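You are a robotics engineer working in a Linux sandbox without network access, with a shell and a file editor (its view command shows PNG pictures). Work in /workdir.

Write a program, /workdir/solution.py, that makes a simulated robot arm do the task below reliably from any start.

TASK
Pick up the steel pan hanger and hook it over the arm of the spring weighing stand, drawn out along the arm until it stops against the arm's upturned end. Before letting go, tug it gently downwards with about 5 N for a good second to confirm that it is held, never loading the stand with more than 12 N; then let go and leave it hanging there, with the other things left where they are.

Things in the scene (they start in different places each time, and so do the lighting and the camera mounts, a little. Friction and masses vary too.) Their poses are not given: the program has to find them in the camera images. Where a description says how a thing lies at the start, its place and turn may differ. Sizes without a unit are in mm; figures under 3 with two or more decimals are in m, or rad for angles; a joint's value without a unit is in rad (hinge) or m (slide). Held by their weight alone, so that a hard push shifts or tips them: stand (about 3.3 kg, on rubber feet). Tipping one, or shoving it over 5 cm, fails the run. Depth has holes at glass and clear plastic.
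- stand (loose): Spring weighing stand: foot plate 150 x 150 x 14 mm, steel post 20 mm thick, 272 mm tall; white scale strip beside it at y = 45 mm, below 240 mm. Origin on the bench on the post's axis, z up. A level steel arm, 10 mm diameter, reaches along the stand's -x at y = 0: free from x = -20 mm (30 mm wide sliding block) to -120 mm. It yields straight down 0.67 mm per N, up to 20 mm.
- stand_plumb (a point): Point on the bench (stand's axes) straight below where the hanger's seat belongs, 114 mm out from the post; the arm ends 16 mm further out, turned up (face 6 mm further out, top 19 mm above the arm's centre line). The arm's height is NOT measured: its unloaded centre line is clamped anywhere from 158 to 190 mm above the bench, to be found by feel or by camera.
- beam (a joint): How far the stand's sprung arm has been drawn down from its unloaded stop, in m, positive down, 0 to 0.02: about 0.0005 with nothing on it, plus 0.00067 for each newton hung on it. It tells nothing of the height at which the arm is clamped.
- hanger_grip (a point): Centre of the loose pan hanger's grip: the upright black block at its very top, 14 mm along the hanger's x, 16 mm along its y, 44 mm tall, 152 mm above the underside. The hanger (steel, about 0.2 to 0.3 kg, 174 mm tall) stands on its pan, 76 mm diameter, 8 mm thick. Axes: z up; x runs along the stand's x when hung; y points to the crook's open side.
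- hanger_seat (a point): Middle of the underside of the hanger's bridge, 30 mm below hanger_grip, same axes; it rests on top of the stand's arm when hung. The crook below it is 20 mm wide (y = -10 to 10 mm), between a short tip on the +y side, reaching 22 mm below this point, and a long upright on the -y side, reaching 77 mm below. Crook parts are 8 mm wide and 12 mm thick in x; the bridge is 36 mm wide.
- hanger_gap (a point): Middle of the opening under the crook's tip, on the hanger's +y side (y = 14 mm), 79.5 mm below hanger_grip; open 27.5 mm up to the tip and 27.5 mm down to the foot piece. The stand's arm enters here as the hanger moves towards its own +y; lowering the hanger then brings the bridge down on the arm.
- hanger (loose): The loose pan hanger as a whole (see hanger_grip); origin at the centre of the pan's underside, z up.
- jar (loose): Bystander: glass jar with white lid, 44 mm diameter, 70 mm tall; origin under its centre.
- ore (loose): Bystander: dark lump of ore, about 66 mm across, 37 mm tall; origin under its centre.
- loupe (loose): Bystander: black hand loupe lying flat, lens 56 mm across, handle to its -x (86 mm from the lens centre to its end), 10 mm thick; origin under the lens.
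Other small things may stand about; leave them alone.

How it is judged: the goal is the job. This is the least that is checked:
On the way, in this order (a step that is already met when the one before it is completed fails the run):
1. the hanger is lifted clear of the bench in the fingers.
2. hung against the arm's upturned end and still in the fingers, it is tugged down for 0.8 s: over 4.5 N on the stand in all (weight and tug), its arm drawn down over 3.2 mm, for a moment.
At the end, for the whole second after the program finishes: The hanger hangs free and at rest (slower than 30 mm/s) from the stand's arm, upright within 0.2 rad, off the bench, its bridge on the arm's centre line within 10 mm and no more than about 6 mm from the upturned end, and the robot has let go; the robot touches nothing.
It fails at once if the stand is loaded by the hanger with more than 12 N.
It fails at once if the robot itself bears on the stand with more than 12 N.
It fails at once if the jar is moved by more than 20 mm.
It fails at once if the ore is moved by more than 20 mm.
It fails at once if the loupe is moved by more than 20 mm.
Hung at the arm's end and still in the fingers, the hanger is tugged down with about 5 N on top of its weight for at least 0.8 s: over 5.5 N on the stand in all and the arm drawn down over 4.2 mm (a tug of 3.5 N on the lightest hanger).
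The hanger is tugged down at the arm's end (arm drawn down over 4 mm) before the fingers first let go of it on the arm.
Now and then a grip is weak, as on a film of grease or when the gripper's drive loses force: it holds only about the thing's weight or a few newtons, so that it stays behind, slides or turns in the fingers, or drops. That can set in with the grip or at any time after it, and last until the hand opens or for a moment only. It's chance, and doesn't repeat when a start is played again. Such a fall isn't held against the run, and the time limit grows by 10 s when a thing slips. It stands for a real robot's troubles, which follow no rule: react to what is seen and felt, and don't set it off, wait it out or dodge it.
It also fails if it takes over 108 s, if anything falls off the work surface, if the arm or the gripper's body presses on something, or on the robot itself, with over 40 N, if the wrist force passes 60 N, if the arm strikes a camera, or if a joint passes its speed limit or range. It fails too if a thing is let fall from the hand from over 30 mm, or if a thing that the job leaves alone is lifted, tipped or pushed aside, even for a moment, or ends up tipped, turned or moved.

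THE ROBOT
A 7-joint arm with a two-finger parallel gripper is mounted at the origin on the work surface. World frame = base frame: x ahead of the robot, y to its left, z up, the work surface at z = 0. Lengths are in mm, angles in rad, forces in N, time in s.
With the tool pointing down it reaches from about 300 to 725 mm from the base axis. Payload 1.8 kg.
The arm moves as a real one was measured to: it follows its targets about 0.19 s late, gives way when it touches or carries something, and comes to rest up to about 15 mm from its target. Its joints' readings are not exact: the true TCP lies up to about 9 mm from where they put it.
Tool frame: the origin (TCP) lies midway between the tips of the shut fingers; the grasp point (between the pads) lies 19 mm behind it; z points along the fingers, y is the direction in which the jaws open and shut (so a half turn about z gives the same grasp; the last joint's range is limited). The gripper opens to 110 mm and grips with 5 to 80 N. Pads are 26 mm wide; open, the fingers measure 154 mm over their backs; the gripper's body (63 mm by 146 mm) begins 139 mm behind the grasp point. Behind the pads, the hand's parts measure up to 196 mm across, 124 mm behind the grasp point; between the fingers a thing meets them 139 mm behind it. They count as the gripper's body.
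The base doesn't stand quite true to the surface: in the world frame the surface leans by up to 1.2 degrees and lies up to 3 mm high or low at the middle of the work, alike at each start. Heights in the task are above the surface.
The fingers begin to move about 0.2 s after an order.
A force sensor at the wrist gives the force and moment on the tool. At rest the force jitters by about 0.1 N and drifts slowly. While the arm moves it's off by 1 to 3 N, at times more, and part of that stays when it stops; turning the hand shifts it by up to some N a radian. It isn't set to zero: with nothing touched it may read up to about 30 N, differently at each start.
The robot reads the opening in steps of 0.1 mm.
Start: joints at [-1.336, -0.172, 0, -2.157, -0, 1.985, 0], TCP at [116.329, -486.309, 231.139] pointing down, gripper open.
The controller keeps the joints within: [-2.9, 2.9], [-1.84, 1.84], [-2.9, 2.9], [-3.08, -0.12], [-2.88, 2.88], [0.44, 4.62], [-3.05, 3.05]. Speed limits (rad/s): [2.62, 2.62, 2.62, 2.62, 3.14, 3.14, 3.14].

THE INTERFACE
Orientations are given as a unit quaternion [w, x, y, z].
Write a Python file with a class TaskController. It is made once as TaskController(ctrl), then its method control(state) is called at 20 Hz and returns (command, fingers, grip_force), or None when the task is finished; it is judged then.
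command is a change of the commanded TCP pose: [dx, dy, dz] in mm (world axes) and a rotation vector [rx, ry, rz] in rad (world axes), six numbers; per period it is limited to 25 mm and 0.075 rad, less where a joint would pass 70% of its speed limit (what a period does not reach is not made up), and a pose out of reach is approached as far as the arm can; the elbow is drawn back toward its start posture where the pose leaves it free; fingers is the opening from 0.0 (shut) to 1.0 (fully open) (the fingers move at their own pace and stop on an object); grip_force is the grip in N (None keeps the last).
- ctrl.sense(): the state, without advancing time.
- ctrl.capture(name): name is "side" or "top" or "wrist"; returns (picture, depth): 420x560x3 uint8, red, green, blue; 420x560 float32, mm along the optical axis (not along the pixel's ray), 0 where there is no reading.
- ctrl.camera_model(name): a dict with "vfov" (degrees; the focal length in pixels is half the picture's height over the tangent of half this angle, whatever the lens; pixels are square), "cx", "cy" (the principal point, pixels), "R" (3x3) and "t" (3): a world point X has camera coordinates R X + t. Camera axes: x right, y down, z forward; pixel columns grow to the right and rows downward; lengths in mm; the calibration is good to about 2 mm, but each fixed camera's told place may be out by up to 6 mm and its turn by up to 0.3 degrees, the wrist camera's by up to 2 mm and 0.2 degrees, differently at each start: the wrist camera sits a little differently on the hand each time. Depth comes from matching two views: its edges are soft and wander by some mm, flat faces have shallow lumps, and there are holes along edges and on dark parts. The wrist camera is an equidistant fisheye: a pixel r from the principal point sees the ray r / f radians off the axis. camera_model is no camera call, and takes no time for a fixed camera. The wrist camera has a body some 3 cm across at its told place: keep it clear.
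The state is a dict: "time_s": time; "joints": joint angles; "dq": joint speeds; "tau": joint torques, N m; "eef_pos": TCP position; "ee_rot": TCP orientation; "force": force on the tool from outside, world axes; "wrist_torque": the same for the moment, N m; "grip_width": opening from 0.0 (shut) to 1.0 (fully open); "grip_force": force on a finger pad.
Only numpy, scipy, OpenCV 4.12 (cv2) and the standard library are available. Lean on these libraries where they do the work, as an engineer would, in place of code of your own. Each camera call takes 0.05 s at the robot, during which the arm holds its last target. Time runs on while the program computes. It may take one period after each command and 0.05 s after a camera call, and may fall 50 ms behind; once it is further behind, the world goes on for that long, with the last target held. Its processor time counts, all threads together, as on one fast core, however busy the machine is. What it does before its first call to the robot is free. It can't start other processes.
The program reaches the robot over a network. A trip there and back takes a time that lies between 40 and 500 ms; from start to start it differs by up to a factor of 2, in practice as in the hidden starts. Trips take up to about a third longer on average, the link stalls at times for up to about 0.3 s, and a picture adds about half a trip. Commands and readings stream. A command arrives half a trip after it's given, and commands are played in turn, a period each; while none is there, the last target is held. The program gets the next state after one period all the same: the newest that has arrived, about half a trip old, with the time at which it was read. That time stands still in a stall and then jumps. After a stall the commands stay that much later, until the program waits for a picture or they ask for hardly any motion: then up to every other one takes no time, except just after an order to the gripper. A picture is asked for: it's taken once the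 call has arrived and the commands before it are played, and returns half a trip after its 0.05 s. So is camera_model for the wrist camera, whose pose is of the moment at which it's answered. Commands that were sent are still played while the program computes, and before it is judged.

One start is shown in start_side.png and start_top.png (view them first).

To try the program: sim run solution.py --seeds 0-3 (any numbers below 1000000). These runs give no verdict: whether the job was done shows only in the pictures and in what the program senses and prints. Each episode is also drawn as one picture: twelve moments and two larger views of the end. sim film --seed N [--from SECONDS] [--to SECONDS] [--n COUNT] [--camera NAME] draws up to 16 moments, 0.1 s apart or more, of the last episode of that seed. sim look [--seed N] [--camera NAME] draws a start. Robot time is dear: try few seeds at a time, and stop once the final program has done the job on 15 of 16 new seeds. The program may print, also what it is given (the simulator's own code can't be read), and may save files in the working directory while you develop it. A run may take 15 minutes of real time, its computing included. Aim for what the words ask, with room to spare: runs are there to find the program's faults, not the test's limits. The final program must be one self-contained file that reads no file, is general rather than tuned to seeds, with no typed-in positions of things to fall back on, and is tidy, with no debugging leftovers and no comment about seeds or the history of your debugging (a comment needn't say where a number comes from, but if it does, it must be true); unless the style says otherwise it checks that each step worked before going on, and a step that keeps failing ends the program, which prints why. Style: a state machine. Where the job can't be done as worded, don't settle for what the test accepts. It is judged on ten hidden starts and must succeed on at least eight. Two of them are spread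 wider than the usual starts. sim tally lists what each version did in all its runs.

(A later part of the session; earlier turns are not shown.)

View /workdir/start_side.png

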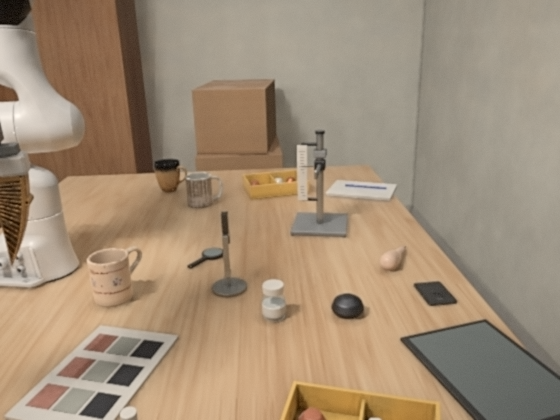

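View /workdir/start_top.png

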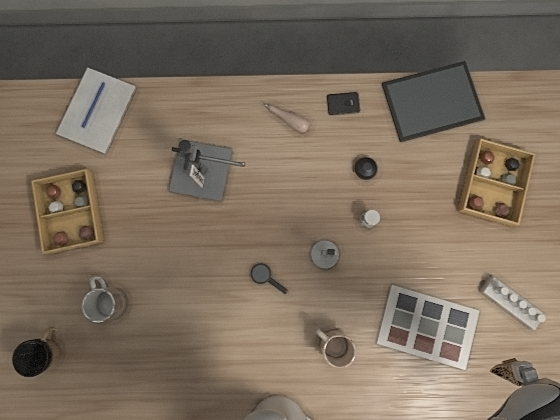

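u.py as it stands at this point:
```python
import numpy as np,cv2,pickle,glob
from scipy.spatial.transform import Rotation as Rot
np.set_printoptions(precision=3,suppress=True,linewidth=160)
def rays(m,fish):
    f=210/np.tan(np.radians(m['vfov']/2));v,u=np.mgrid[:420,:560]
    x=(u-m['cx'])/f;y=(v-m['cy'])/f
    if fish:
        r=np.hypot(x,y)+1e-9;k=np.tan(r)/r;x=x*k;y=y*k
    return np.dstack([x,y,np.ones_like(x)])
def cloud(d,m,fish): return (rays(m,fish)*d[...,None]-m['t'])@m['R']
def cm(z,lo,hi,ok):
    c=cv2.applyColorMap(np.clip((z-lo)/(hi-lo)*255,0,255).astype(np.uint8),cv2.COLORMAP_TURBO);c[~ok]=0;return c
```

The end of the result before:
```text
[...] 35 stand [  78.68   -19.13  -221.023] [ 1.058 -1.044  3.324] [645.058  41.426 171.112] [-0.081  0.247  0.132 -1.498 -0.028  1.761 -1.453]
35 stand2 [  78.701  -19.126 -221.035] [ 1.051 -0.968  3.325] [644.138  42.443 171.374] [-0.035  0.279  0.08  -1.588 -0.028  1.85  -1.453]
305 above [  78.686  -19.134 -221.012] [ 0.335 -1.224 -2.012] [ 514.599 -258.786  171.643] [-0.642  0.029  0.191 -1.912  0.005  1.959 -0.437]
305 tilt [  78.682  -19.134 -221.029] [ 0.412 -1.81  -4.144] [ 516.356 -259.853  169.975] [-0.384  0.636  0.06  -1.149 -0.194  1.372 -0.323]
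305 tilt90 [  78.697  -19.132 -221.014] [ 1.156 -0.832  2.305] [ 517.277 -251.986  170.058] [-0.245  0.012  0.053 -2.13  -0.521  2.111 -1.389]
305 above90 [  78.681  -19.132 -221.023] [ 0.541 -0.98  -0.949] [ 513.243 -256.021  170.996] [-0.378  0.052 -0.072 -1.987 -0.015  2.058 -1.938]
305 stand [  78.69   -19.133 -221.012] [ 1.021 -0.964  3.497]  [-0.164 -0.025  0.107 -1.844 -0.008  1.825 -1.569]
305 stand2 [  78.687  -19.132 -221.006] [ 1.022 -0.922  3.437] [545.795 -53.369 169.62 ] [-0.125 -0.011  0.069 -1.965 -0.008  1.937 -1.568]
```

```bash
cd /workdir; cat > vis.py <<'E'
from u import *
from scipy.optimize import least_squares
import time
BOXES=np.array([[0,0,152,7,8,22],[0,0,126,6,18,4],[0,14,111,6,4,11],[0,-14,83.5,6,4,38.5],[0,-7,41,6,11,4],[0,0,22.5,4,4,14.5]],float)
def sdf(Q):
    d=np.abs(Q[:,None]-BOXES[:,:3])-BOXES[:,3:]
    b=(np.linalg.norm(np.maximum(d,0),axis=2)+np.minimum(d.max(2),0)).min(1)
    r=np.hypot(Q[:,0],Q[:,1])-38;z=abs(Q[:,2]-4)-4
    return np.minimum(b,np.hypot(np.maximum(r,0),np.maximum(z,0))+np.minimum(np.maximum(r,z),0))
def plane(P):
    B=P[abs(P[:,2])<25][::5]
    for th in (10,4,2.5,2,2):
        A=np.c_[B[:,:2],np.ones(len(B))];c=np.linalg.lstsq(A,B[:,2],rcond=None)[0];B=B[abs(A@c-B[:,2])<th]
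    return c
def plot(Q,s=2):
    im=np.full((200*s,330*s,3),255,np.uint8)
    for k,(a,b,o) in enumerate([(0,2,55),(1,2,165)]):
        for B in list(BOXES)+[np.array([0,0,4,38,38,4])]:
            cv2.rectangle(im,(int((o+B[a]-B[3+a])*s),int((190-B[b]-B[3+b])*s)),(int((o+B[a]+B[3+a])*s),int((190-B[b]+B[3+b])*s)),(0,0,255))
        for q in Q: cv2.circle(im,(int((o+q[a])*s),int((190-q[b])*s)),0,(0,0,0))
    for q in Q: cv2.circle(im,(int((275+q[0])*s),int((100-q[1])*s)),0,(0,0,0) if q[2]>12 else (0,160,0))
    cv2.circle(im,(275*s,100*s),38*s,(0,0,255))
    return im
if __name__=='__main__':
  out=[]
  for k in ['171','35','305']:
    log,pics=pickle.load(open(f'data/q{k}.pkl','rb'));row=[]
    for tag,(im,D),m,st in pics[1:5]:
        t0=time.time()
        P=cloud(D,m,True)[D>0];c=plane(P);h=P[:,2]-P[:,:2]@c[:2]-c[2]
        g=np.median(P[(abs(h-165)<12)&(np.linalg.norm(P[:,:2]-st['eef_pos'][:2],axis=1)<45)],0)
        sel=(np.linalg.norm(P[:,:2]-g[:2],axis=1)<48)&(h>4)&(h<180);Q=P[sel];U=Q[h[sel]>20]
        p0=np.r_[g[:2],g[:2]@c[:2]+c[2]];Rb=Rot.from_rotvec([c[1],-c[0],0])
        res=[]
        for y in np.arange(8)*np.pi/4:
            f=least_squares(lambda x:sdf((Rb*Rot.from_rotvec([0,0,x[2]/20])).inv().apply(U[::3]-p0-[x[0],x[1],0])),[0,0,y*20],loss='cauchy',f_scale=1.5,max_nfev=12)
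            res.append((f.cost,f.x))
        x=min(res,key=lambda r:r[0])[1];R0=Rb*Rot.from_rotvec([0,0,x[2]/20]);p1=p0+[x[0],x[1],0]
        L=lambda x:(R0*Rot.from_rotvec(x[3:]/[80,80,20])).inv().apply(Q-p1-x[:3])
        f=least_squares(lambda x:sdf(L(x)),np.zeros(6),loss='cauchy',f_scale=1.5,max_nfev=20)
        print(k,tag,len(Q),len(U),np.round([r[0] for r in res]),np.degrees(x[2]/20).round(1),f.x[:3],np.degrees(f.x[3:]/[80,80,20]),np.mean(abs(f.fun)<2).round(2),round(time.time()-t0,2))
        row.append(plot(L(f.x)))
    out.append(np.hstack([row[0],row[1],row[3]]))
  cv2.imwrite('m.png',np.vstack(out))
E
OMP_NUM_THREADS=1 python3 vis.py
```

View /workdir/m.png

```text
171 above 3099 1119 [473. 473. 319. 319. 319. 319. 473. 473.] 161.6 [-0.128  0.008 -0.114] [ 0.046 -0.056 -0.181] 0.87 0.53
171 tilt 4770 2020 [896. 896. 468. 468. 468. 468. 897. 896.] 161.7 [-0.517  0.438 -0.129] [-0.048 -0.256 -0.437] 0.91 0.61
171 tilt90 4325 1779 [1238. 1348.  413.  875.  879.  869.  920. 1222.] 162.8 [-0.181 -0.008  0.074] [ 0.042 -0.091 -0.168] 0.9 0.61
171 above90 2946 968 [431. 431. 312. 312. 312. 312. 431. 431.] 162.3 [ 0.115 -0.001  0.057] [-0.015  0.06  -0.395] 0.86 0.43
35 above 2974 868 [264. 515. 303. 303. 303. 264. 264. 264.] -41.4 [ 0.386  0.849 -0.091] [ 0.33   0.016 -1.446] 0.88 0.51
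35 tilt 5772 2662 [ 642. 1267. 1274. 1274. 1274.  642.  642.  642.] 315.2 [-0.091 -0.685  0.364] [-0.243 -0.17   0.094] 0.91 0.76
35 tilt90 5470 2647 [ 539.  539. 1236. 1236. 1236.  539.  539.  539.] 317.4 [ 0.526 -0.477  0.1  ] [ 0.042 -0.305 -0.692] 0.92 0.72
35 above90 4046 1615 [359. 974. 629. 629. 629. 360. 360. 360.] -44.3 [ 0.787 -0.809  0.147] [-0.037 -0.488 -1.37 ] 0.91 0.6
305 above 2920 719 [253. 162. 162. 162. 178. 178. 172. 172.] 109.6 [ 0.218 -1.04   0.03 ] [ 0.06  -0.188 -0.758] 0.91 0.61
305 tilt 5205 2082 [437. 758. 758. 758. 437. 437. 437. 437.] 288.4 [-0.044  0.097  0.04 ] [0.02  0.158 0.099] 0.91 0.57
305 tilt90 5576 2491 [460. 982. 982. 982. 982. 436. 436. 436.] 290.8 [-0.119 -0.137  0.085] [-0.124 -0.027 -0.337] 0.93 0.54
305 above90 3990 1586 [342. 619. 619. 619. 619. 342. 342. 342.] 290.6 [ 0.715 -0.879  0.141] [ 0.162 -0.453 -0.994] 0.9 0.49
```

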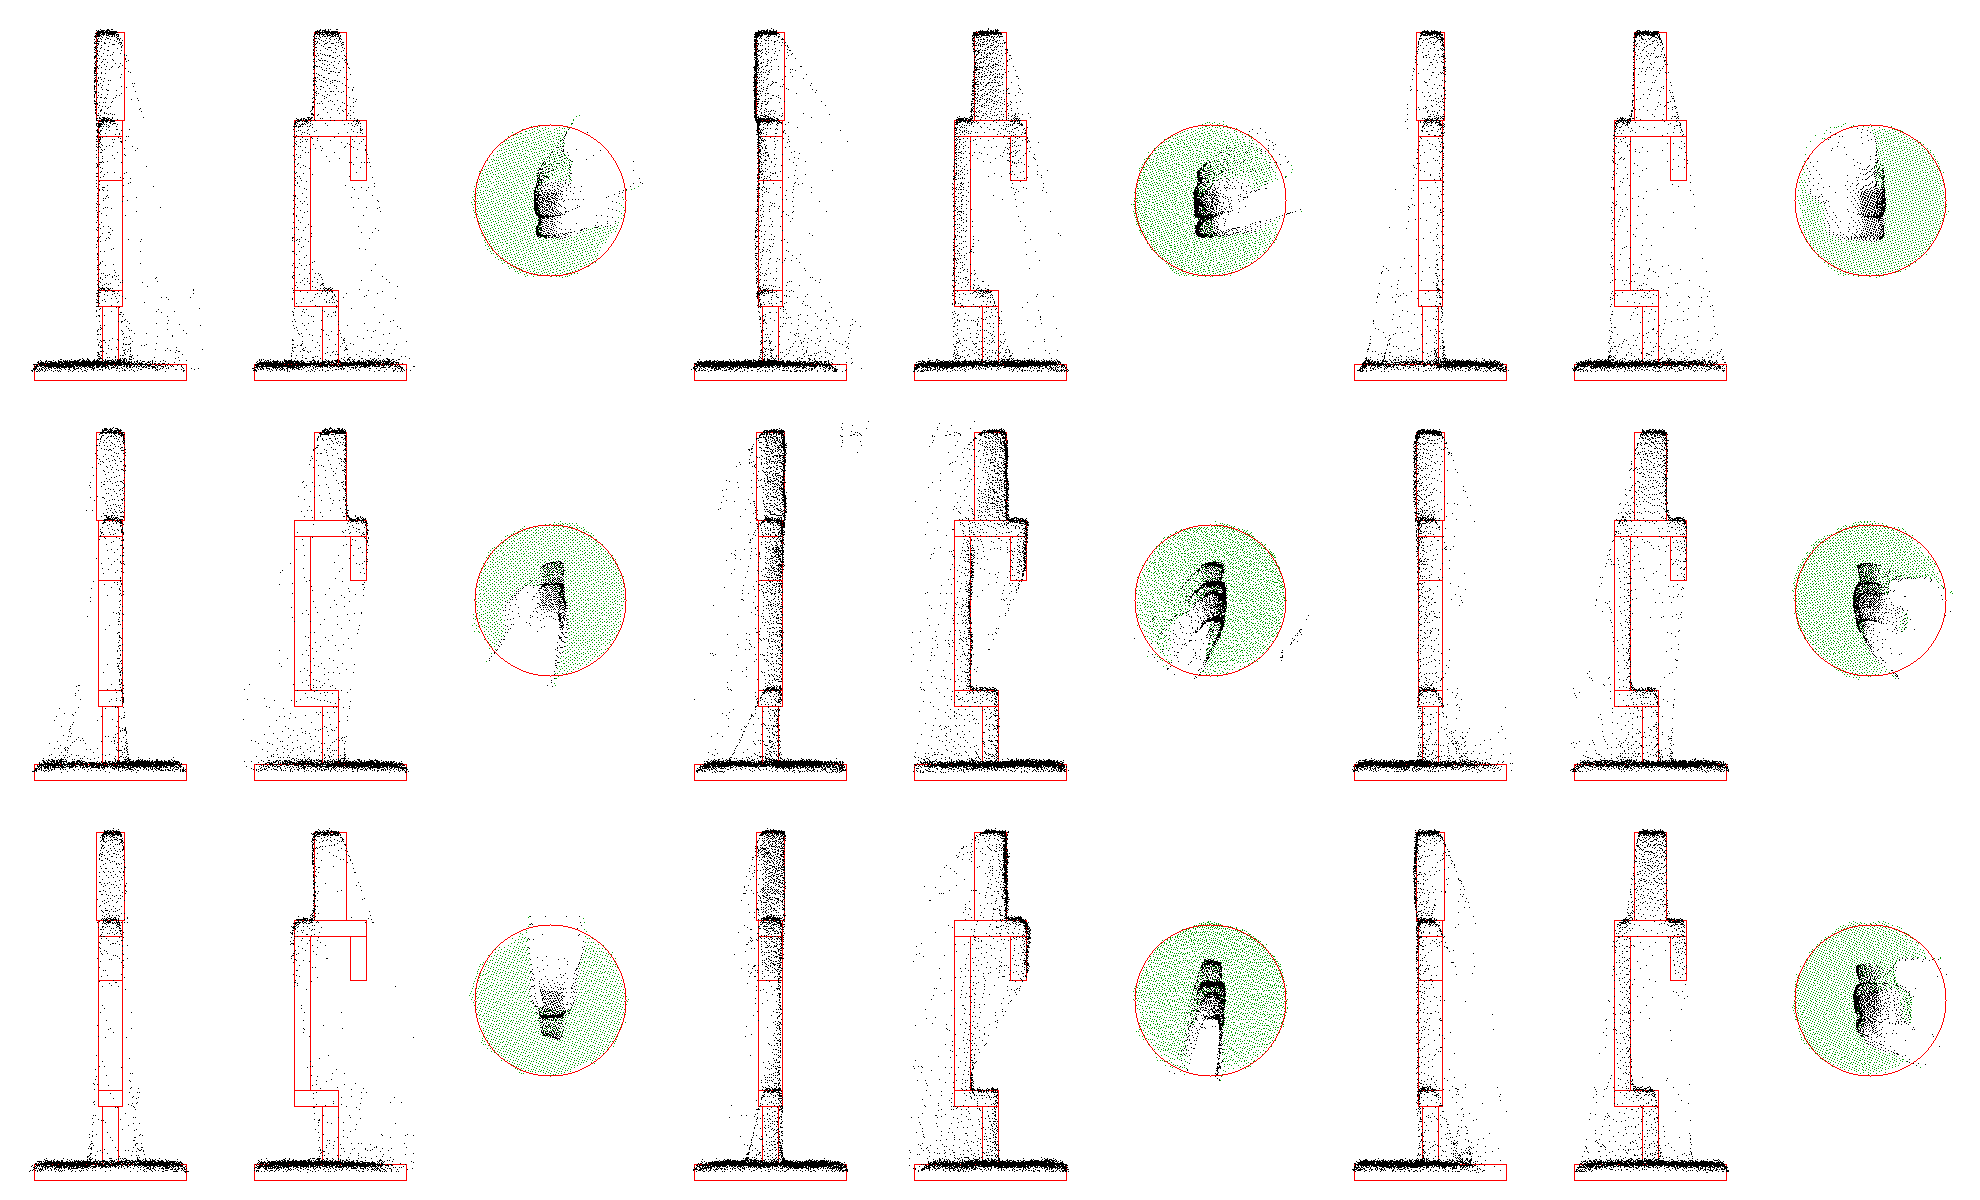

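```bash
cd /workdir; cat > solution.py <<'E'
"""Hang the pan hanger on the spring stand's arm, draw it to the end, tug it and let go.

The top camera finds both things roughly. Everything fine is measured in the wrist
camera's depth, close to where it is needed, so that the arm's own errors cancel.
The contacts (seat, upturned end, tug) are made under force control.
Lengths are in mm, angles in rad, forces in N, times in s.
"""
from collections import Counter, deque

import numpy as np
from scipy import ndimage
from scipy.optimize import least_squares
from scipy.spatial import cKDTree
from scipy.spatial.transform import Rotation as Rot

DT = 0.05
DEADLINE = 105.0
MAX_VISITS = 4               # entries into any one state before giving up
X, Y, Z = np.eye(3)

# Hanger, in its own axes: centre and half sizes of grip, bridge, tip, upright, foot, stem.
HANGER_BOXES = np.array([[0, 0, 152, 7, 8, 22], [0, 0, 126, 6, 18, 4],
                         [0, 14, 111, 6, 4, 11], [0, -14, 83.5, 6, 4, 38.5],
                         [0, -7, 41, 6, 11, 4], [0, 0, 22.5, 5, 5, 14.5]])
PAN_RADIUS, PAN_THICKNESS = 38.0, 8.0
HANGER_HEIGHT = 174.0
SEAT = 122.0 * Z
GRIP_WIDTH = 16.0
WEIGHT_RANGE = (2.0, 3.0)

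# Stand, in its own axes.
POST_HEIGHT = 272.0
ARM_RADIUS = 5.0
ARM_END_X = -125.0           # axis of the upturned end
HUNG_X = -114.0              # the seat, when it is against the upturned end

# Plan.
JAW_SPAN, JAW_OPEN, JAW_FORCE = 110.0, 56.0, 50.0
GRASP_HEIGHT = 138.0         # fingertips above the hanger's underside
HOVER_HEIGHT = 204.0
STAGING_X, ENTRY_X, ENTRY_Y = -190.0, -97.0, 36.0
ENTRY_RISE = 36.0            # the seat above the arm's top while the arm passes the gap
SEAT_LOAD, END_LOAD, TUG, TUG_TIME = 1.5, 2.5, 5.0, 1.5
LOAD_LIMIT = 10.0


class Pose:
    """A rigid transform from a thing's own axes to its parent's."""

    def __init__(self, rot, pos):
        self.rot, self.pos = rot, np.array(pos, float)

    def __mul__(self, other):
        return Pose(self.rot * other.rot, self.apply(other.pos))

    def inv(self):
        return Pose(self.rot.inv(), -self.rot.inv().apply(self.pos))

    def apply(self, points):
        return np.asarray(points, float) @ self.rot.as_matrix().T + self.pos

    def local(self, points):
        return (np.asarray(points, float) - self.pos) @ self.rot.as_matrix()

    def axis(self, direction):
        return self.rot.apply(direction)


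def turn(angle):
    return Rot.from_rotvec(angle * Z)


def heading(vector):
    return np.arctan2(vector[1], vector[0])


def wrap(angle):
    return (angle + np.pi) % (2 * np.pi) - np.pi


def angle_between(a, b):
    return np.arccos(np.clip(a @ b, -1, 1))


def radius(points):
    return np.hypot(points[..., 0], points[..., 1])


def thin(points, count):
    return points[::max(1, len(points) // count)]


DOWN = Rot.from_rotvec(np.pi * X)
HALF_TURN = Pose(turn(np.pi), np.zeros(3))


# ---------------------------------------------------------------- perception

def pixel_rays(model, shape, fisheye):
    """Each pixel's ray in camera axes, scaled to unit depth."""
    focal = shape[0] / 2 / np.tan(np.radians(model["vfov"]) / 2)
    row, col = np.indices(shape)
    xy = np.dstack([col - model["cx"], row - model["cy"]]) / focal
    if fisheye:
        off_axis = np.maximum(radius(xy), 1e-9)[..., None]
        xy *= np.tan(off_axis) / off_axis
    return np.dstack([xy, np.ones(shape)])


def camera_pose(model):
    return Pose(Rot.from_matrix(model["R"]), model["t"]).inv()


class View:
    """The world points of one depth picture and the bench's plane as seen in it."""

    def __init__(self, points):
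        self.points = points
        flat = thin(points[np.abs(points[:, 2]) < 30], 4000)
        design = np.c_[flat[:, :2], np.ones(len(flat))]
        keep = np.ones(len(flat), bool)
        for band in (12, 8, 5, 3, 2.5, 2.5):
            plane = np.linalg.lstsq(design[keep], flat[keep, 2], rcond=None)[0]
            keep = np.abs(design @ plane - flat[:, 2]) < band
        self.bench = Pose(Rot.from_rotvec([plane[1], -plane[0], 0]), plane[2] * Z)

    def upright(self, pos, yaw):
        """The pose at `pos` whose z is the bench's normal."""
        return Pose(self.bench.rot * turn(yaw), pos)

    def height(self, points):
        return self.bench.local(points)[..., 2]


def densest(points, reach):
    """The points within `reach` of the one that has the most neighbours."""
    tree = cKDTree(points)
    best = np.argmax(tree.query_ball_point(points, reach, return_length=True))
    return points[tree.query_ball_point(points[best], reach)]


def spot_stand(view):
    """Rough pose of the stand, with its origin on the bench, or None."""
    points = view.bench.local(view.points)
    cap = points[np.abs(points[:, 2] - POST_HEIGHT + 4) < 14]
    if len(cap) < 8:
        return None
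    post = densest(cap, 16).mean(0) * (X + Y)
    arm = points[(points[:, 2] > 125) & (points[:, 2] < 215)] - post
    arm = arm[(radius(arm) > 65) & (radius(arm) < 135)]
    if len(arm) < 8:
        return None
    outward = densest(arm[:, :2] / radius(arm)[:, None], 0.1).mean(0)
    return view.upright(view.bench.apply(post), heading(-outward))


def on_stand(points, stand, margin):
    """Which points belong to the stand's post, scale or arm."""
    x, y, _ = stand.local(points).T
    return (np.hypot(x, y) < 66) | ((x < 0) & (x > -130 - margin) & (np.abs(y) < 5 + margin))


def spot_hanger(view, points):
    """The top of the slim, tall cluster among `points` that is most like the hanger, or None."""
    height = view.height(points)
    points = points[(height > 115) & (height < 262)]
    if not len(points):
        return None
    cells = tuple(((points[:, :2] - points[:, :2].min(0)) // 5).astype(int).T)
    grid = np.zeros((cells[0].max() + 1, cells[1].max() + 1), bool)
    grid[cells] = True
    labels, count = ndimage.label(ndimage.binary_dilation(grid))
    best, best_score = None, 0.0
    for label in range(1, count + 1):
        cluster = points[labels[cells] == label]
        if len(cluster) < 5:
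            continue
        height = view.height(cluster)
        level = np.percentile(height, 95)
        top = cluster[height > level - 12]
        score = len(cluster) * np.exp(-max(0, HANGER_HEIGHT - level) / 15)
        if np.ptp(top[:, :2], axis=0).max() < 60 and score > best_score:
            best, best_score = np.median(top, axis=0), score
            best[2] += level - view.height(best)
    return best


def hanger_distance(points):
    """Signed distance from the hanger's surface of points given in its axes."""
    box = np.abs(points[:, None] - HANGER_BOXES[:, :3]) - HANGER_BOXES[:, 3:]
    pan = np.c_[radius(points) - PAN_RADIUS,
                np.abs(points[:, 2] - PAN_THICKNESS / 2) - PAN_THICKNESS / 2]

    def signed(gap):
        return np.linalg.norm(np.maximum(gap, 0), axis=-1) + np.minimum(gap.max(-1), 0)

    return np.minimum(signed(box).min(1), signed(pan))


def align_hanger(points, guess, scale, steps):
    """Robust least-squares fit of the hanger's shape to points: (cost, pose)."""
    local, middle = guess.local(points), 80 * Z

    def shift(x):
        rot = Rot.from_rotvec(x[3:] / [80, 80, 15])
        return Pose(rot, x[:3] + middle - rot.apply(middle))

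    fit = least_squares(lambda x: hanger_distance(shift(x).local(local)), np.zeros(6),
                        loss="cauchy", f_scale=scale, x_scale=5.0, max_nfev=steps, ftol=1e-3)
    return fit.cost, guess * shift(fit.x)


def fit_hanger(points, guesses):
    """The hanger's pose, from the best of several guesses, or None if it isn't there."""
    def around(pose, reach, below):
        local = pose.local(points)
        near = (local[:, 2] > -below) & (local[:, 2] < HANGER_HEIGHT + 8)
        near &= radius(local) < np.where(local[:, 2] < 14 + below, PAN_RADIUS, 18) + reach
        frame = local[:, 2] > 14 + below
        return points[near & frame], points[near & ~frame]

    def sample(pose, reach, below, count):
        return np.vstack([thin(part, count) for part in around(pose, reach, below)])

    rough = sample(guesses[0], 25, 35, 170)
    if len(rough) < 100:
        return None
    _, pose = min((align_hanger(rough, guess, 3.0, 12) for guess in guesses),
                  key=lambda fit: fit[0])
    fine = sample(pose, 8, 4, 500)
    if len(fine) < 100:
        return None
    _, pose = align_hanger(fine, pose, 1.5, 15)
    for part in around(pose, 8, 4):
        if len(part) < 80 or np.mean(np.abs(hanger_distance(pose.local(part))) < 2.5) < 0.55:
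            return None
    return pose


def fit_arm(view, points, guess, find_end):
    """The stand's axes with the origin on the arm's centre line, or None.

    With `find_end` the guess may be rough, and the upturned end fixes the place along
    the arm; without it that place is kept from the guess.
    """
    frame = view.upright(guess.pos, heading(guess.axis(X)))
    local = frame.local(points)
    width, depth = (32, 35) if find_end else (10, 10)
    rod = local[(local[:, 0] > -100) & (local[:, 0] < -42) & (np.abs(local[:, 1]) < width)
                & (np.abs(local[:, 2]) < depth)]
    if len(rod) < 100:
        return None
    rod = thin(rod, 600)

    def off_surface(x):
        return np.hypot(rod[:, 1] - x[0] - x[1] * (rod[:, 0] + 70) / 50,
                        rod[:, 2] - x[2]) - ARM_RADIUS

    start = [np.median(rod[:, 1]), 0, np.median(rod[:, 2]) - 4]
    fit = least_squares(off_surface, start, loss="cauchy", f_scale=1.0)
    if np.mean(np.abs(fit.fun) < 2) < 0.6:
        return None
    side, slope, level = fit.x[0], fit.x[1] / 50, fit.x[2]
    frame = frame * Pose(turn(np.arctan(slope)), [0, side + 70 * slope, level])
    if find_end:
        local = frame.local(points)
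        knob = local[(np.abs(local[:, 0] - ARM_END_X) < 32) & (np.abs(local[:, 1]) < 10)
                     & (local[:, 2] > 14) & (local[:, 2] < 24)]
        if len(knob) < 12:
            return None
        frame.pos = frame.apply((np.median(knob[:, 0]) - ARM_END_X) * X)
    return frame


# ---------------------------------------------------------------- motion

class Dropped(Exception):
    """The fingers have lost the hanger."""


class GiveUp(Exception):
    """The job can't go on; the message says why."""


class Robot:
    """Motion and sensing. The methods that take time yield one command per period."""

    def __init__(self, ctrl):
        self.ctrl = ctrl
        self.opening = JAW_SPAN
        self.holding = False
        self.states = deque(maxlen=6)
        self.aim = None          # where the TCP is meant to be
        self.mount = self.rays = None

    def update(self, state):
        self.fresh = len(self.states) < 2 or state["time_s"] > self.states[-2]["time_s"]
        self.states.append(state)
        self.time = state["time_s"]
        self.width = state["grip_width"] * JAW_SPAN
        self.tool = Pose(Rot.from_quat(state["ee_rot"], scalar_first=True), state["eef_pos"])
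        if self.aim is None:
            self.aim = self.tool

    def force(self, count=3):
        return np.mean([state["force"] for state in list(self.states)[-count:]], axis=0)

    def speed(self):
        first, last = self.states[0], self.states[-1]
        span = last["time_s"] - first["time_s"]
        if span < 3 * DT:
            return np.inf
        return np.linalg.norm(last["eef_pos"] - first["eef_pos"]) / span

    def step(self, shift=np.zeros(3), twist=np.zeros(3)):
        yield np.r_[shift, twist]
        if self.holding and self.width < GRIP_WIDTH / 2:
            raise Dropped

    def wait(self, duration):
        for _ in range(round(duration / DT)):
            yield from self.step()

    def rest(self, speed=4.0):
        """Wait for the arm to catch up with its target."""
        yield from self.wait(0.55)
        for _ in range(40):
            if self.speed() < speed:
                return
            yield from self.step()

    def move(self, goal, speed, force_limit=np.inf):
        """Glide to `goal`. False if the force changed by over `force_limit` on the way."""
        def coordinates(pose):
            # The yaw is taken within a half turn of the reach direction, as the last joint is.
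            azimuth = heading(pose.pos)
            yaw = azimuth + wrap(heading(pose.axis(X)) - azimuth)
            return np.r_[pose.pos, yaw, (pose.rot * (turn(yaw) * DOWN).inv()).as_rotvec()]

        start, base = coordinates(self.aim), self.force()
        change = coordinates(goal) - start
        duration = max(np.linalg.norm(change[:3]) / speed, abs(change[3]) / 0.85,
                       np.linalg.norm(change[4:]) / 0.15, 0.4)
        for phase in np.linspace(0, np.pi, int(duration / DT) + 2)[1:]:
            now = start + change * (1 - np.cos(phase)) / 2
            last, self.aim = self.aim, Pose(Rot.from_rotvec(now[4:]) * turn(now[3]) * DOWN, now[:3])
            yield from self.step(self.aim.pos - last.pos,
                                 (self.aim.rot * last.rot.inv()).as_rotvec())
            if np.linalg.norm(self.force() - base) > force_limit:
                return False
        return True

    def shift(self, offset, speed):
        return (yield from self.move(Pose(self.aim.rot, self.aim.pos + offset), speed))

    def servo(self, axes, velocity=(None, None, None)):
        """One period at `velocity` along `axes`; an axis given as None is steered to the aim.

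        The integral action works off the joints' friction and the load's sag.
        """
        if not self.fresh:
            yield from self.step()
            return
        error = axes.inv().apply(self.aim.pos - self.tool.pos)
        steer = np.clip(1.1 * error + np.clip(2.5 * (error - np.clip(error, -0.4, 0.4)), -2, 2),
                        -12, 12)
        free = np.array([v is not None for v in velocity])
        steer[free] = [v for v in velocity if v is not None]
        self.aim = Pose(self.aim.rot, self.aim.pos - axes.apply(error * free))
        twist = 0.8 * (self.aim.rot * self.tool.rot.inv()).as_rotvec()
        yield from self.step(axes.apply(steer) * DT, np.clip(twist, -0.03, 0.03) * DT)

    def settle(self, axes, tolerance, force_limit=6.0):
        """Steer to the aim, within `tolerance` along each of `axes`. False if that fails."""
        base = self.force()
        yield from self.wait(0.45)
        for _ in range(round(6.0 / DT)):
            error = axes.inv().apply(self.aim.pos - self.tool.pos)
            if np.all(np.abs(error) < tolerance) and self.speed() < 6.0:
                return True
            if np.linalg.norm(self.force() - base) > force_limit:
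                return False
            yield from self.servo(axes)
        return False

    def jaws(self, opening, speed):
        while self.opening != opening:
            gap = opening - self.opening
            self.opening = opening - np.sign(gap) * max(abs(gap) - speed * DT, 0)
            yield from self.step()

    def top_view(self):
        _, depth = self.ctrl.capture("top")
        model = self.ctrl.camera_model("top")
        seen = depth > 0
        rays = pixel_rays(model, depth.shape, False)
        points = camera_pose(model).apply(rays[seen] * depth[seen, None])
        clear_of_robot = (points[:, 0] > 250) & (radius(points - self.tool.pos) > 170)
        return View(points[clear_of_robot & (radius(points) < 850)])

    def learn_wrist_camera(self):
        """Note where the wrist camera sits on the hand; the arm must be at rest."""
        model = self.ctrl.camera_model("wrist")
        self.mount = self.tool.inv() * camera_pose(model)
        self.rays = pixel_rays(model, (420, 560), True)

    def wrist_view(self):
        """What the wrist camera sees, less the hand itself."""
        _, depth = self.ctrl.capture("wrist")
        self.update(self.ctrl.sense())
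        seen = depth > 0
        points = self.mount.apply(self.rays[seen] * depth[seen, None])
        x, y, z = points.T
        fingers = (z < 5) & (np.abs(x) < 28) & (np.abs(y) > self.width / 2 - 3)
        fingers &= np.abs(y) < self.width / 2 + 45
        return View(self.tool.apply(points[~fingers & (z > -48)]))


# ---------------------------------------------------------------- the task

class TaskController:
    """A state machine: each state is a generator of commands that returns the next state."""

    def __init__(self, ctrl):
        self.robot = Robot(ctrl)
        self.machine = self.run()
        self.stand = None        # the stand's axes, with the origin on the arm's centre line
        self.clutter = None      # points of the other things, z above the bench
        self.hanger = None       # the hanger's pose when last seen
        self.home = None         # where it last stood on the bench
        self.held = None         # its pose in the tool's axes
        self.first_held = None   # the same when the fingers closed
        self.side = 1            # -1 if it is held, and so is hung, turned by a half turn
        self.weight = np.mean(WEIGHT_RANGE)
        self.free_force = None   # the force reading with the hanger hanging from the hand

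    def control(self, state):
        self.robot.update(state)
        command = next(self.machine, None)
        if command is None:
            return None
        if self.robot.time > DEADLINE:
            print("stopped: out of time")
            return None
        return command, self.robot.opening / JAW_SPAN, JAW_FORCE

    def run(self):
        state, visits, self.trouble = self.survey, Counter(), "no reason noted"
        try:
            while state is not None:
                visits[state.__name__] += 1
                if visits[state.__name__] > MAX_VISITS:
                    raise GiveUp(f"'{state.__name__}' keeps failing: {self.trouble}")
                print(f"{self.robot.time:5.1f} s  {state.__name__}")
                try:
                    state = yield from state()
                except Dropped:
                    state = self.retry(self.back_off, "the hanger slipped out of the fingers")
            print("done: the hanger hangs at the arm's end")
        except GiveUp as reason:
            print(f"stopped: {reason}")

    def retry(self, state, trouble):
        self.trouble = trouble
        print(f"         {trouble}")
        return state

    # ---- measuring

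    def off_stand(self, view):
        """The view's points above the bench that are not the stand's."""
        points = view.points[view.height(view.points) > 4]
        x, y, z = self.stand.local(points).T
        arm = (x < 0) & (x > -134) & (np.hypot(y, z) < ARM_RADIUS + 3)
        end = (np.hypot(x - ARM_END_X, y) < ARM_RADIUS + 2) & (z > -8) & (z < 22)
        plate = (np.maximum(np.abs(x), np.abs(y)) < 78) & (view.height(points) < 17)
        return points[~(arm | end | plate | (np.hypot(x, y) < 55))]

    def see_hanger(self, view, guesses):
        pose = fit_hanger(self.off_stand(view), guesses)
        if pose is not None:
            self.hanger = pose
        return pose is not None

    def see_held(self, view):
        """Measure how the hanger sits in the fingers, allowing for it having slid down."""
        guess = self.robot.tool * self.held
        if not self.see_hanger(view, [guess * Pose(turn(0), -slide * Z) for slide in (0, 18)]):
            return False
        self.held = self.robot.tool.inv() * self.hanger
        return True

    def see_arm(self, view, find_end=False):
        points = view.points[view.height(view.points) > 120]
        local = self.hanger.local(points)
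        on_hanger = (np.abs(local[:, 0]) < 14) & (np.abs(local[:, 1]) < 26)
        stand = fit_arm(view, points[~on_hanger], self.stand, find_end)
        if stand is not None:
            self.stand = stand
        return stand is not None

    def see_both(self):
        yield from self.robot.rest()
        view = self.robot.wrist_view()
        return self.see_held(view) and self.see_arm(view)

    def grip_is_sound(self):
        slide = (self.held.pos - self.first_held.pos)[2]
        lean = angle_between(self.held.axis(Z), -Z)
        pressed = self.robot.time > DEADLINE - 60
        return slide < (22 if pressed else 8) and lean < (0.2 if pressed else 0.09)

    def seat_error(self):
        """The seat as last seen, from its place at the arm's end, in the stand's axes."""
        return self.stand.local(self.hanger.apply(SEAT)) - [HUNG_X, 0, ARM_RADIUS]

    def seat_now(self):
        return self.stand.local((self.robot.tool * self.held).apply(SEAT))

    def load(self):
        """The force of the stand on the hanger, in the stand's axes."""
        force = self.stand.rot.inv().apply(self.robot.force() - self.free_force)
        return force

    # ---- planning

    def tool_for(self, seat, rot=None):
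        """The tool pose that holds the hanger's seat at `seat` in the stand's axes."""
        if rot is None:
            rot = self.stand.rot * turn(0 if self.side > 0 else np.pi) * self.held.rot.inv()
        return Pose(rot, self.stand.apply(seat) - rot.apply(self.held.apply(SEAT)))

    def aim_seat(self, y):
        """Aim the seat at `y` across the arm, leaving the rest as it is."""
        x, _, z = self.seat_now()
        self.robot.aim = self.tool_for([x, y, z], self.robot.aim.rot)

    def tool_over_hanger(self, height):
        rot = self.hanger.rot * turn(0 if self.side > 0 else np.pi) * DOWN
        return Pose(rot, self.hanger.apply(height * Z))

    def choose_side(self):
        """Have the camera end up on the post's side, and the last joint well within its range."""
        facing = self.hanger.axis(X)
        if self.is_on_arm():
            self.side = 1 if facing @ self.stand.axis(X) > 0 else -1
        else:
            self.side = 1 if -2.0 < wrap(heading(facing) - heading(self.hanger.pos)) < 2.5 else -1

    def is_on_arm(self):
        x, y, z = self.seat_error()
        return -8 < x < 95 and abs(y) < 9 and abs(z) < 7

    def travel(self, goal):
        """Carry the hanger to the tool pose `goal`, round the arm's end and over the clutter."""
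        robot = self.robot
        route = [robot.aim.pos, goal.pos]
        for index, end in ((1, robot.aim.pos), (-1, goal.pos)):
            x, y, z = self.stand.local(end)
            if x > STAGING_X + 15:
                route.insert(index, self.stand.apply([STAGING_X, y, z]))
        track = np.vstack([np.linspace(a, b, 40) for a, b in zip(route, route[1:])])
        below = cKDTree(track[:, :2]).query(self.clutter[:, :2])[0] < PAN_RADIUS + 35
        level = max(self.clutter[below, 2].max(initial=0) + 30 + self.held.pos[2],
                    robot.aim.pos[2], goal.pos[2])
        yield from robot.shift((level - robot.aim.pos[2]) * Z, 90)
        for point in route[1:]:
            yield from robot.move(Pose(goal.rot, [*point[:2], level]), 130)
        if level > goal.pos[2] + 1:
            yield from robot.move(goal, 70)

    # ---- states

    def survey(self):
        """Find the stand, the hanger and whatever stands in the way, from above."""
        robot = self.robot
        robot.opening = JAW_OPEN
        yield from robot.step()
        view = robot.top_view()
        stand = spot_stand(view)
        if stand is None:
            return self.retry(self.survey, "the top camera shows no stand")
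        others = view.points[~on_stand(view.points, stand, 14)]
        top = spot_hanger(view, others)
        if top is None:
            return self.retry(self.survey, "the top camera shows no hanger")
        self.stand = Pose(stand.rot, stand.apply(174 * Z))
        self.hanger = view.upright(top - HANGER_HEIGHT * Z, 0)
        others = view.bench.local(others[radius(others - top) > 55])
        self.clutter = others[(others[:, 2] > 20) & (others[:, 2] < 140)]
        robot.learn_wrist_camera()
        return self.inspect

    def inspect(self):
        """Look at the hanger obliquely to learn which way it faces."""
        robot = self.robot
        spot = self.hanger.pos
        if radius(spot - self.stand.pos) < 170:
            look = Pose(self.stand.rot * DOWN, spot + self.stand.axis([-45, 20, 0]))
            look.pos[2] = 290
        else:
            facing = turn(heading(spot))
            look = Pose(facing * DOWN, spot + facing.apply([-40, -105, 0]))
            look.pos[2] = max(235, robot.aim.pos[2])
        yield from robot.move(look, 220)
        yield from robot.rest(10)
        view = robot.wrist_view()
        points = self.off_stand(view)
        points = points[radius(points - spot) < 130]
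        # The top camera's estimate of the arm is too rough to mask it closely.
        top = spot_hanger(view, points[~on_stand(points, self.stand, 14)]
                          if self.home is None else points)
        if top is None:
            return self.retry(self.inspect, "no upright hanger in sight; it may have toppled")
        base = top - HANGER_HEIGHT * view.bench.axis(Z)
        if not self.see_hanger(view, [view.upright(base, yaw)
                                      for yaw in np.arange(6) * np.pi / 3]):
            return self.retry(self.inspect, "what is in sight doesn't fit the hanger's shape")
        if angle_between(self.hanger.axis(Z), Z) > 0.35:
            raise GiveUp("the hanger leans too far to be picked up")
        return self.hover

    def hover(self):
        """Go over the grip and measure the hanger face on."""
        robot = self.robot
        self.choose_side()
        before = self.hanger
        yield from robot.move(self.tool_over_hanger(HOVER_HEIGHT), 130)
        yield from robot.rest(8)
        if not self.see_hanger(robot.wrist_view(), [before, before * HALF_TURN]):
            return self.retry(self.inspect, "the hanger isn't under the hand")
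        if angle_between(self.hanger.axis(X), before.axis(X)) > 0.3:
            return self.retry(self.hover, "the hanger faces another way than it seemed to")
        return self.grasp

    def grasp(self):
        robot = self.robot
        goal = self.tool_over_hanger(GRASP_HEIGHT)
        # Stop short, so that a late correction can't put the fingertips on the bridge.
        yield from robot.move(self.tool_over_hanger(GRASP_HEIGHT + 3), 50)
        robot.aim = goal
        if not (yield from robot.settle(goal.rot, [2.5, 1.5, 2.5])):
            return self.retry(self.back_off, "the hand didn't get to the grip")
        empty = robot.force(6)
        yield from robot.jaws(26, 150)
        yield from robot.jaws(8, 30)
        robot.opening = 0.0
        yield from robot.wait(0.8)
        if abs(robot.width - GRIP_WIDTH) > 4:
            return self.retry(self.back_off, f"the fingers closed to {robot.width:.1f} mm")
        robot.holding = True
        self.held = self.first_held = robot.tool.inv() * self.hanger
        self.free_force = empty - self.weight * Z
        if self.is_on_arm():
            return self.draw
        self.home = self.hanger
        return self.lift

    def lift(self):
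        """Lift it a little and see that it came along, firmly."""
        robot = self.robot
        yield from robot.shift(28 * Z, 35)
        yield from robot.rest()
        felt = self.weight + (self.free_force - robot.force(6))[2]
        view = robot.wrist_view()
        if not self.see_held(view) or not self.grip_is_sound() or view.height(self.hanger.pos) < 8:
            return self.retry(self.put_down, "the hanger didn't come up firmly")
        self.weight = np.clip(felt, *WEIGHT_RANGE)
        return self.carry

    def carry(self):
        """Bring it to just beyond the arm's end, and measure the arm from there."""
        robot = self.robot
        yield from self.travel(self.tool_for(
            [STAGING_X, -self.side * ENTRY_Y, ARM_RADIUS + ENTRY_RISE]))
        yield from robot.rest(6)
        view = robot.wrist_view()
        if not self.see_held(view) or not self.grip_is_sound():
            return self.retry(self.put_down, "the hanger has shifted in the fingers")
        if not self.see_arm(view, find_end=True):
            return self.retry(self.carry, "the stand's arm isn't in sight")
        return self.enter

    def enter(self):
        """Come alongside the arm, then move across so that it passes through the gap."""
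        robot = self.robot
        level = ARM_RADIUS + ENTRY_RISE
        beside = self.tool_for([ENTRY_X, -self.side * ENTRY_Y, level])
        if not (yield from robot.move(beside, 65, 6.0)):
            return self.retry(self.withdraw, "met something beside the arm")
        if not (yield from robot.settle(self.stand.rot, [5, 7, 5])):
            return self.retry(self.withdraw, "didn't get alongside the arm")
        if not (yield from robot.move(self.tool_for([ENTRY_X, 0, level]), 25, 4.5)):
            return self.retry(self.withdraw, "met something on the way into the gap")
        if not (yield from self.see_both()):
            return self.retry(self.withdraw, "can't see the hanger and the arm at the gap")
        if not 24 < self.seat_error()[2] < 70:
            return self.retry(self.withdraw, "the arm isn't in the gap")
        return self.lower

    def lower(self):
        """Centre the crook over the arm and lower it until the bridge rests there."""
        robot = self.robot
        self.aim_seat(self.side * 0.5)
        yield from robot.settle(self.stand.rot, [6, 2, 6], 3.0)
        self.free_force = robot.force(6)
        for _ in range(round(10 / DT)):
            clearance = self.seat_now()[2] - ARM_RADIUS
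            if self.load()[2] > SEAT_LOAD or clearance < -30:
                break
            yield from robot.servo(self.stand.rot, (None, None, -np.clip(clearance, 5, 13)))
        if not (yield from self.see_both()) or not self.is_on_arm():
            return self.retry(self.withdraw, "the bridge didn't come down on the arm")
        return self.draw

    def press(self, outward, down):
        """One period of pressing on the upturned end and on the arm with the given forces."""
        load = self.load()
        if np.linalg.norm(load) > LOAD_LIMIT:
            velocity = 20 * load / np.linalg.norm(load)
        else:
            velocity = np.clip((load - [outward, 0, down]) * [2.2, 1, 1.6], -7, 7)
        yield from self.robot.servo(self.stand.rot, (velocity[0], None, velocity[2]))

    def draw(self):
        """Slide the bridge out along the arm until the upturned end stops it."""
        self.aim_seat(0)
        blocked = 0
        for _ in range(round(12 / DT)):
            far = self.seat_now()[0] > HUNG_X + 4
            yield from self.press(END_LOAD + (2.0 if far else 1.0), SEAT_LOAD)
            blocked = blocked + 1 if self.load()[0] > END_LOAD and self.robot.speed() < 2 else 0
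            if blocked >= 4:
                break
        else:
            return self.retry(self.draw, "felt no stop at the arm's end")
        if not (yield from self.see_both()):
            return self.retry(self.draw, "can't see the hanger on the arm")
        if not self.is_on_arm():
            return self.retry(self.withdraw, "the hanger isn't on the arm")
        if self.seat_error()[0] > 4:
            return self.retry(self.draw, "the hanger stopped short of the arm's end")
        return self.tug

    def tug(self):
        """Pull down on it, against the upturned end, then give it back only its own weight."""
        robot = self.robot
        self.aim_seat(0)
        target, start, since = self.weight + TUG, self.seat_now()[2], None
        for _ in range(round(14 / DT)):
            yield from self.press(END_LOAD - 0.5, target + 0.2)
            if self.seat_now()[2] < start - 45:
                return self.retry(self.withdraw, "the hanger gave way under the tug")
            if self.load()[2] < target - 0.7:
                since = None
            elif since is None:
                since = robot.time
            elif robot.time - since > TUG_TIME:
                break
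        else:
            return self.retry(self.tug, "couldn't hold the tug")
        print(f"         tugged with {self.load()[2] - self.weight:.1f} N; "
              f"the hand went down {start - self.seat_now()[2]:.1f} mm")
        for _ in range(round(5 / DT)):
            yield from self.press(0.7, self.weight - 0.5)
            if self.load()[2] < self.weight + 0.7:
                break
        if not (yield from self.see_both()) or not self.is_on_arm() or self.seat_error()[0] > 4:
            return self.retry(self.draw, "the hanger isn't at the arm's end after the tug")
        return self.release

    def release(self):
        """Open slowly, so that the hanger finds its balance without swinging, and rise."""
        robot = self.robot
        robot.holding = False
        robot.opening = GRIP_WIDTH - 3
        yield from robot.jaws(GRIP_WIDTH + 7, 6)
        yield from robot.jaws(JAW_OPEN, 80)
        yield from robot.wait(0.5)
        if robot.width < GRIP_WIDTH + 10:
            yield from robot.wait(1.0)
        yield from robot.shift((HOVER_HEIGHT - GRASP_HEIGHT) * Z, 60)
        return self.verify

    def verify(self):
        """See that it hangs at the end, upright and still."""
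        robot = self.robot
        yield from robot.rest()
        pans = deque(maxlen=4)
        while len(pans) < pans.maxlen or np.ptp(pans, axis=0).max() > 2.5:
            view = robot.wrist_view()
            if not self.see_hanger(view, [self.hanger]):
                return self.retry(self.inspect, "the hanger isn't where it was let go")
            pans.append(self.hanger.pos)
            yield from robot.wait(0.05 * len(pans))
        self.see_arm(view)
        x, y, z = self.seat_error()
        lean = angle_between(self.hanger.axis(Z), view.bench.axis(Z))
        print(f"         seat {x:.1f} mm from the end, {y:.1f} mm across; lean {lean:.3f} rad")
        if not self.is_on_arm() or x > 4.5 or lean > 0.15:
            return self.retry(self.hover, "the hanger doesn't hang as it should")
        return None

    # ---- recovery states

    def withdraw(self):
        """Lift the crook off the arm and back out through the gap."""
        robot = self.robot
        yield from robot.rest()
        self.see_held(robot.wrist_view())
        x, y, _ = self.seat_now()
        level = ARM_RADIUS + ENTRY_RISE + 8
        for seat in ([x + 4, y, level], [x + 4, -self.side * (ENTRY_Y + 4), level]):
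            if not (yield from robot.move(self.tool_for(seat, robot.aim.rot), 25, 9.0)):
                raise GiveUp("the hanger is caught on the stand")
            yield from robot.settle(self.stand.rot, [6, 6, 6])
        return self.carry

    def put_down(self):
        """Stand the hanger where it came from, to grip it afresh."""
        robot = self.robot
        rot = self.home.rot * self.held.rot.inv()
        goal = Pose(rot, self.home.apply(22 * Z) - rot.apply(self.held.pos))
        if radius(robot.aim.pos - goal.pos) > 30:
            yield from self.travel(goal)
            yield from robot.rest(8)
            self.see_held(robot.wrist_view())
        base = robot.force(6)
        for _ in range(round(8 / DT)):
            if (robot.force() - base)[2] > self.weight + 1.0:
                break
            if self.home.local(robot.tool.pos)[2] < GRASP_HEIGHT:
                break
            yield from robot.servo(self.home.rot, (None, None, -12))
        else:
            raise GiveUp("the hanger didn't come down on the bench")
        self.hanger = self.home
        yield from self.clear_grip()
        return self.hover

    def clear_grip(self):
        robot = self.robot
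        robot.holding = False
        robot.opening = max(robot.width - 3, 0)
        yield from robot.jaws(GRIP_WIDTH + 8, 25)
        yield from robot.jaws(JAW_OPEN, 150)
        yield from robot.wait(0.4)
        rise = self.hanger.apply(HOVER_HEIGHT * Z)[2] - robot.aim.pos[2]
        yield from robot.shift(max(rise, 10) * Z, 70)

    def back_off(self):
        """Open the empty hand and rise clear, to look for the hanger anew."""
        if self.robot.holding:
            self.hanger = self.robot.tool * self.held
        yield from self.clear_grip()
        return self.inspect
E
cat > tail.py <<'E'

import pickle as _pk
_Base=TaskController
class _Ctl:
    def __init__(s,c,o): s.c=c;s.o=o
    def sense(s): return s.c.sense()
    def camera_model(s,n):
        m=s.c.camera_model(n);s.o.models[n]=m;return m
    def capture(s,n):
        r=s.c.capture(n);s.o.pics.append((n,r,s.c.sense(),s.o.stand and (s.o.stand.rot.as_quat(),s.o.stand.pos)));return r
class TaskController(_Base):
    def __init__(s,c):
        s.pics=[];s.models={};s.log=[];s.cum=np.zeros(3);super().__init__(_Ctl(c,s))
    def see_hanger(s,v,g):
        ok=super().see_hanger(v,g);h=s.robot.tool.inv()*s.hanger
        print('      H',ok,'%.1f'%s.robot.time,s.hanger.pos.round(1),'yaw %.0f'%np.degrees(heading(s.hanger.axis(X))),'lean %.1f'%np.degrees(angle_between(s.hanger.axis(Z),v.bench.axis(Z))),'seat_tool',h.apply(SEAT).round(1),'ax',h.axis(Z)[:2].round(3),'err',s.seat_error().round(1),'w %.1f'%s.robot.width);return ok
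    def see_arm(s,v,find_end=False):
        ok=super().see_arm(v,find_end);print('      A',ok,s.stand.pos.round(1),'yaw %.1f h %.1f'%(np.degrees(heading(s.stand.axis(X))),v.height(s.stand.pos)),'err',s.seat_error().round(1),'W %.2f'%s.weight);return ok
    def control(s,st):
        try: r=super().control(st)
        except Exception:
            import traceback;print(traceback.format_exc());r=None
        if r is not None:
            s.cum+=r[0][:3]
            g=s.machine.gi_yieldfrom
            ex=(s.seat_now(),s.load()) if s.held is not None else (np.zeros(3),np.zeros(3))
            s.log.append((st,g.__name__ if g else '',s.robot.aim.pos.copy(),s.cum.copy(),r[1],ex,(s.robot.aim.rot*s.robot.tool.rot.inv()).as_rotvec()))
        else:
            k=int(abs(s.models['top']['t'][0]*100));print('id',k)
            _pk.dump((s.log,s.pics,s.models),open(f'/workdir/data/r{k}.pkl','wb'))
        return r
E
cat > show.py <<'E'
from u import *
import sys
log,pics,models=pickle.load(open(f'data/r{sys.argv[1]}.pkl','rb'));a,b,n=map(float,sys.argv[2:5]);p0=log[0][0]['eef_pos']
f=lambda v:' '.join('%6.1f'%x for x in v)
for i,(st,name,aim,cum,op,ex,re) in enumerate(log):
    if a<=st['time_s']<=b and i%int(n)==0: print('%5.1f %-7s'%(st['time_s'],name),'e',f(aim-st['eef_pos']),'|cmd-p',f(p0+cum-st['eef_pos']),'|seat',f(ex[0]),'|F',f(ex[1]),'|r',f(np.degrees(re)),'w%.1f'%(st['grip_width']*110))
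E
cat > t4.py <<'E'
from u import *
import solution as S,time
class C:
    def capture(s,n): return s.pic[n][0]
    def camera_model(s,n): return s.pic[n][1]
    def sense(s): return s.st
for k in ['171','35','305']:
    log,pics=pickle.load(open(f'data/q{k}.pkl','rb'));c=C();T=S.TaskController(c);r=T.robot
    c.pic={'top':pics[0][1:3]};c.st=pics[0][3];r.update(c.st);v=r.top_view();st=S.spot_stand(v);top=S.spot_hanger(v,v.points[~S.on_stand(v.points,st,14)]);print(st.pos,np.degrees(S.heading(st.axis(S.X))),top)
    T.stand=S.Pose(st.rot,st.apply(174*S.Z))
    for tag,p,m,s in pics[1:]:
        c.pic={'wrist':(p,m)};c.st=s;r.update(s);r.learn_wrist_camera();t=time.time();v=r.wrist_view()
        if 'stand' in tag:
            a=S.fit_arm(v,v.points[v.height(v.points)>120],T.stand,True);print(tag,a and (a.pos,np.degrees(S.heading(a.axis(S.X))),v.height(a.pos)),time.time()-t)
        else:
            P=T.off_stand(v);P=P[S.radius(P-top)<130];tp=S.spot_hanger(v,P[~S.on_stand(P,T.stand,14)])
            ok=T.see_hanger(v,[v.upright(tp-174*v.bench.axis(S.Z),y) for y in np.arange(6)*np.pi/3]);print(tag,tp,ok,T.hanger and (T.hanger.pos,T.hanger.rot.as_euler('xyz',degrees=True)),time.time()-t)
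E
OMP_NUM_THREADS=1 python3 t4.py
```

```text
[670.519 218.43    0.888] 80.84219949645612 [668.426  -9.086 166.755]
above [674.842 -14.443 181.44 ] True (array([675.077, -17.821,   7.294]), array([  0.528,   1.184, 161.526])) 0.4725191593170166
tilt [675.896 -15.257 180.943] True (array([674.136, -18.141,   6.981]), array([  0.391,   0.922, 160.791])) 0.4706153869628906
tilt90 [674.362  -9.208 183.231] True (array([678.403, -17.248,   9.51 ]), array([  0.641,   1.364, 162.337])) 0.39692044258117676
above90 [671.302 -13.9   179.76 ] True (array([673.881, -18.383,   5.679]), array([  0.603,   0.805, 161.784])) 0.5398483276367188
stand (array([673.742, 208.552, 187.623]), np.float64(74.57760665425708), array(182.975)) 0.10571813583374023
stand2 (array([672.005, 209.405, 187.763]), np.float64(74.65105634971727), array(183.309)) 0.10427188873291016
[601.45  154.288   1.225] 112.11309088429192 [ 447.471 -330.674  162.242]
above [ 453.705 -346.488  177.328] True (array([ 452.442, -349.117,    2.4  ]), array([ -0.13 ,  -0.801, -42.925])) 0.5901663303375244
tilt [ 449.092 -409.799  232.061] True (array([ 439.753, -355.439,   50.375]), array([-13.02 , -12.854, 162.814])) 0.7470521926879883
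tilt90 [ 522.81  -327.892  234.874] False (array([ 439.753, -355.439,   50.375]), array([-13.02 , -12.854, 162.814])) 0.5691356658935547
above90 [ 451.543 -344.356  176.889] True (array([ 452.646, -351.697,    2.608]), array([ -0.699,  -1.432, -46.121])) 0.46346092224121094
stand (array([615.134, 139.669, 171.626]), np.float64(107.30703856437685), array(168.647)) 0.11492180824279785
stand2 (array([613.103, 141.755, 172.035]), np.float64(108.17166023847871), array(168.984)) 0.08567214012145996
[510.041 100.364   6.883] 78.7289406449897 [ 512.585 -250.577  166.48 ]
above [ 513.872 -258.792  177.646] True (array([ 512.181, -263.416,    3.488]), array([  0.263,   1.414, 109.618])) 0.5830214023590088
tilt [ 522.19  -190.908  235.916] False (array([ 512.181, -263.416,    3.488]), array([  0.263,   1.414, 109.618])) 0.5428664684295654
tilt90 [ 517.85  -251.38   179.845] True (array([ 520.632, -259.321,    6.331]), array([  0.766,  -1.245, -69.304])) 0.5672769546508789
above90 [ 513.428 -256.454  177.656] True (array([ 515.198, -262.978,    3.704]), array([  0.225,  -1.516, -70.836])) 0.45603489875793457
stand (array([509.613,  95.609, 179.04 ]), np.float64(79.12875757799326), array(176.938)) 0.0950167179107666
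stand2 (array([510.316,  96.945, 179.11 ]), np.float64(78.52574230814614), array(177.008)) 0.09035611152648926
```

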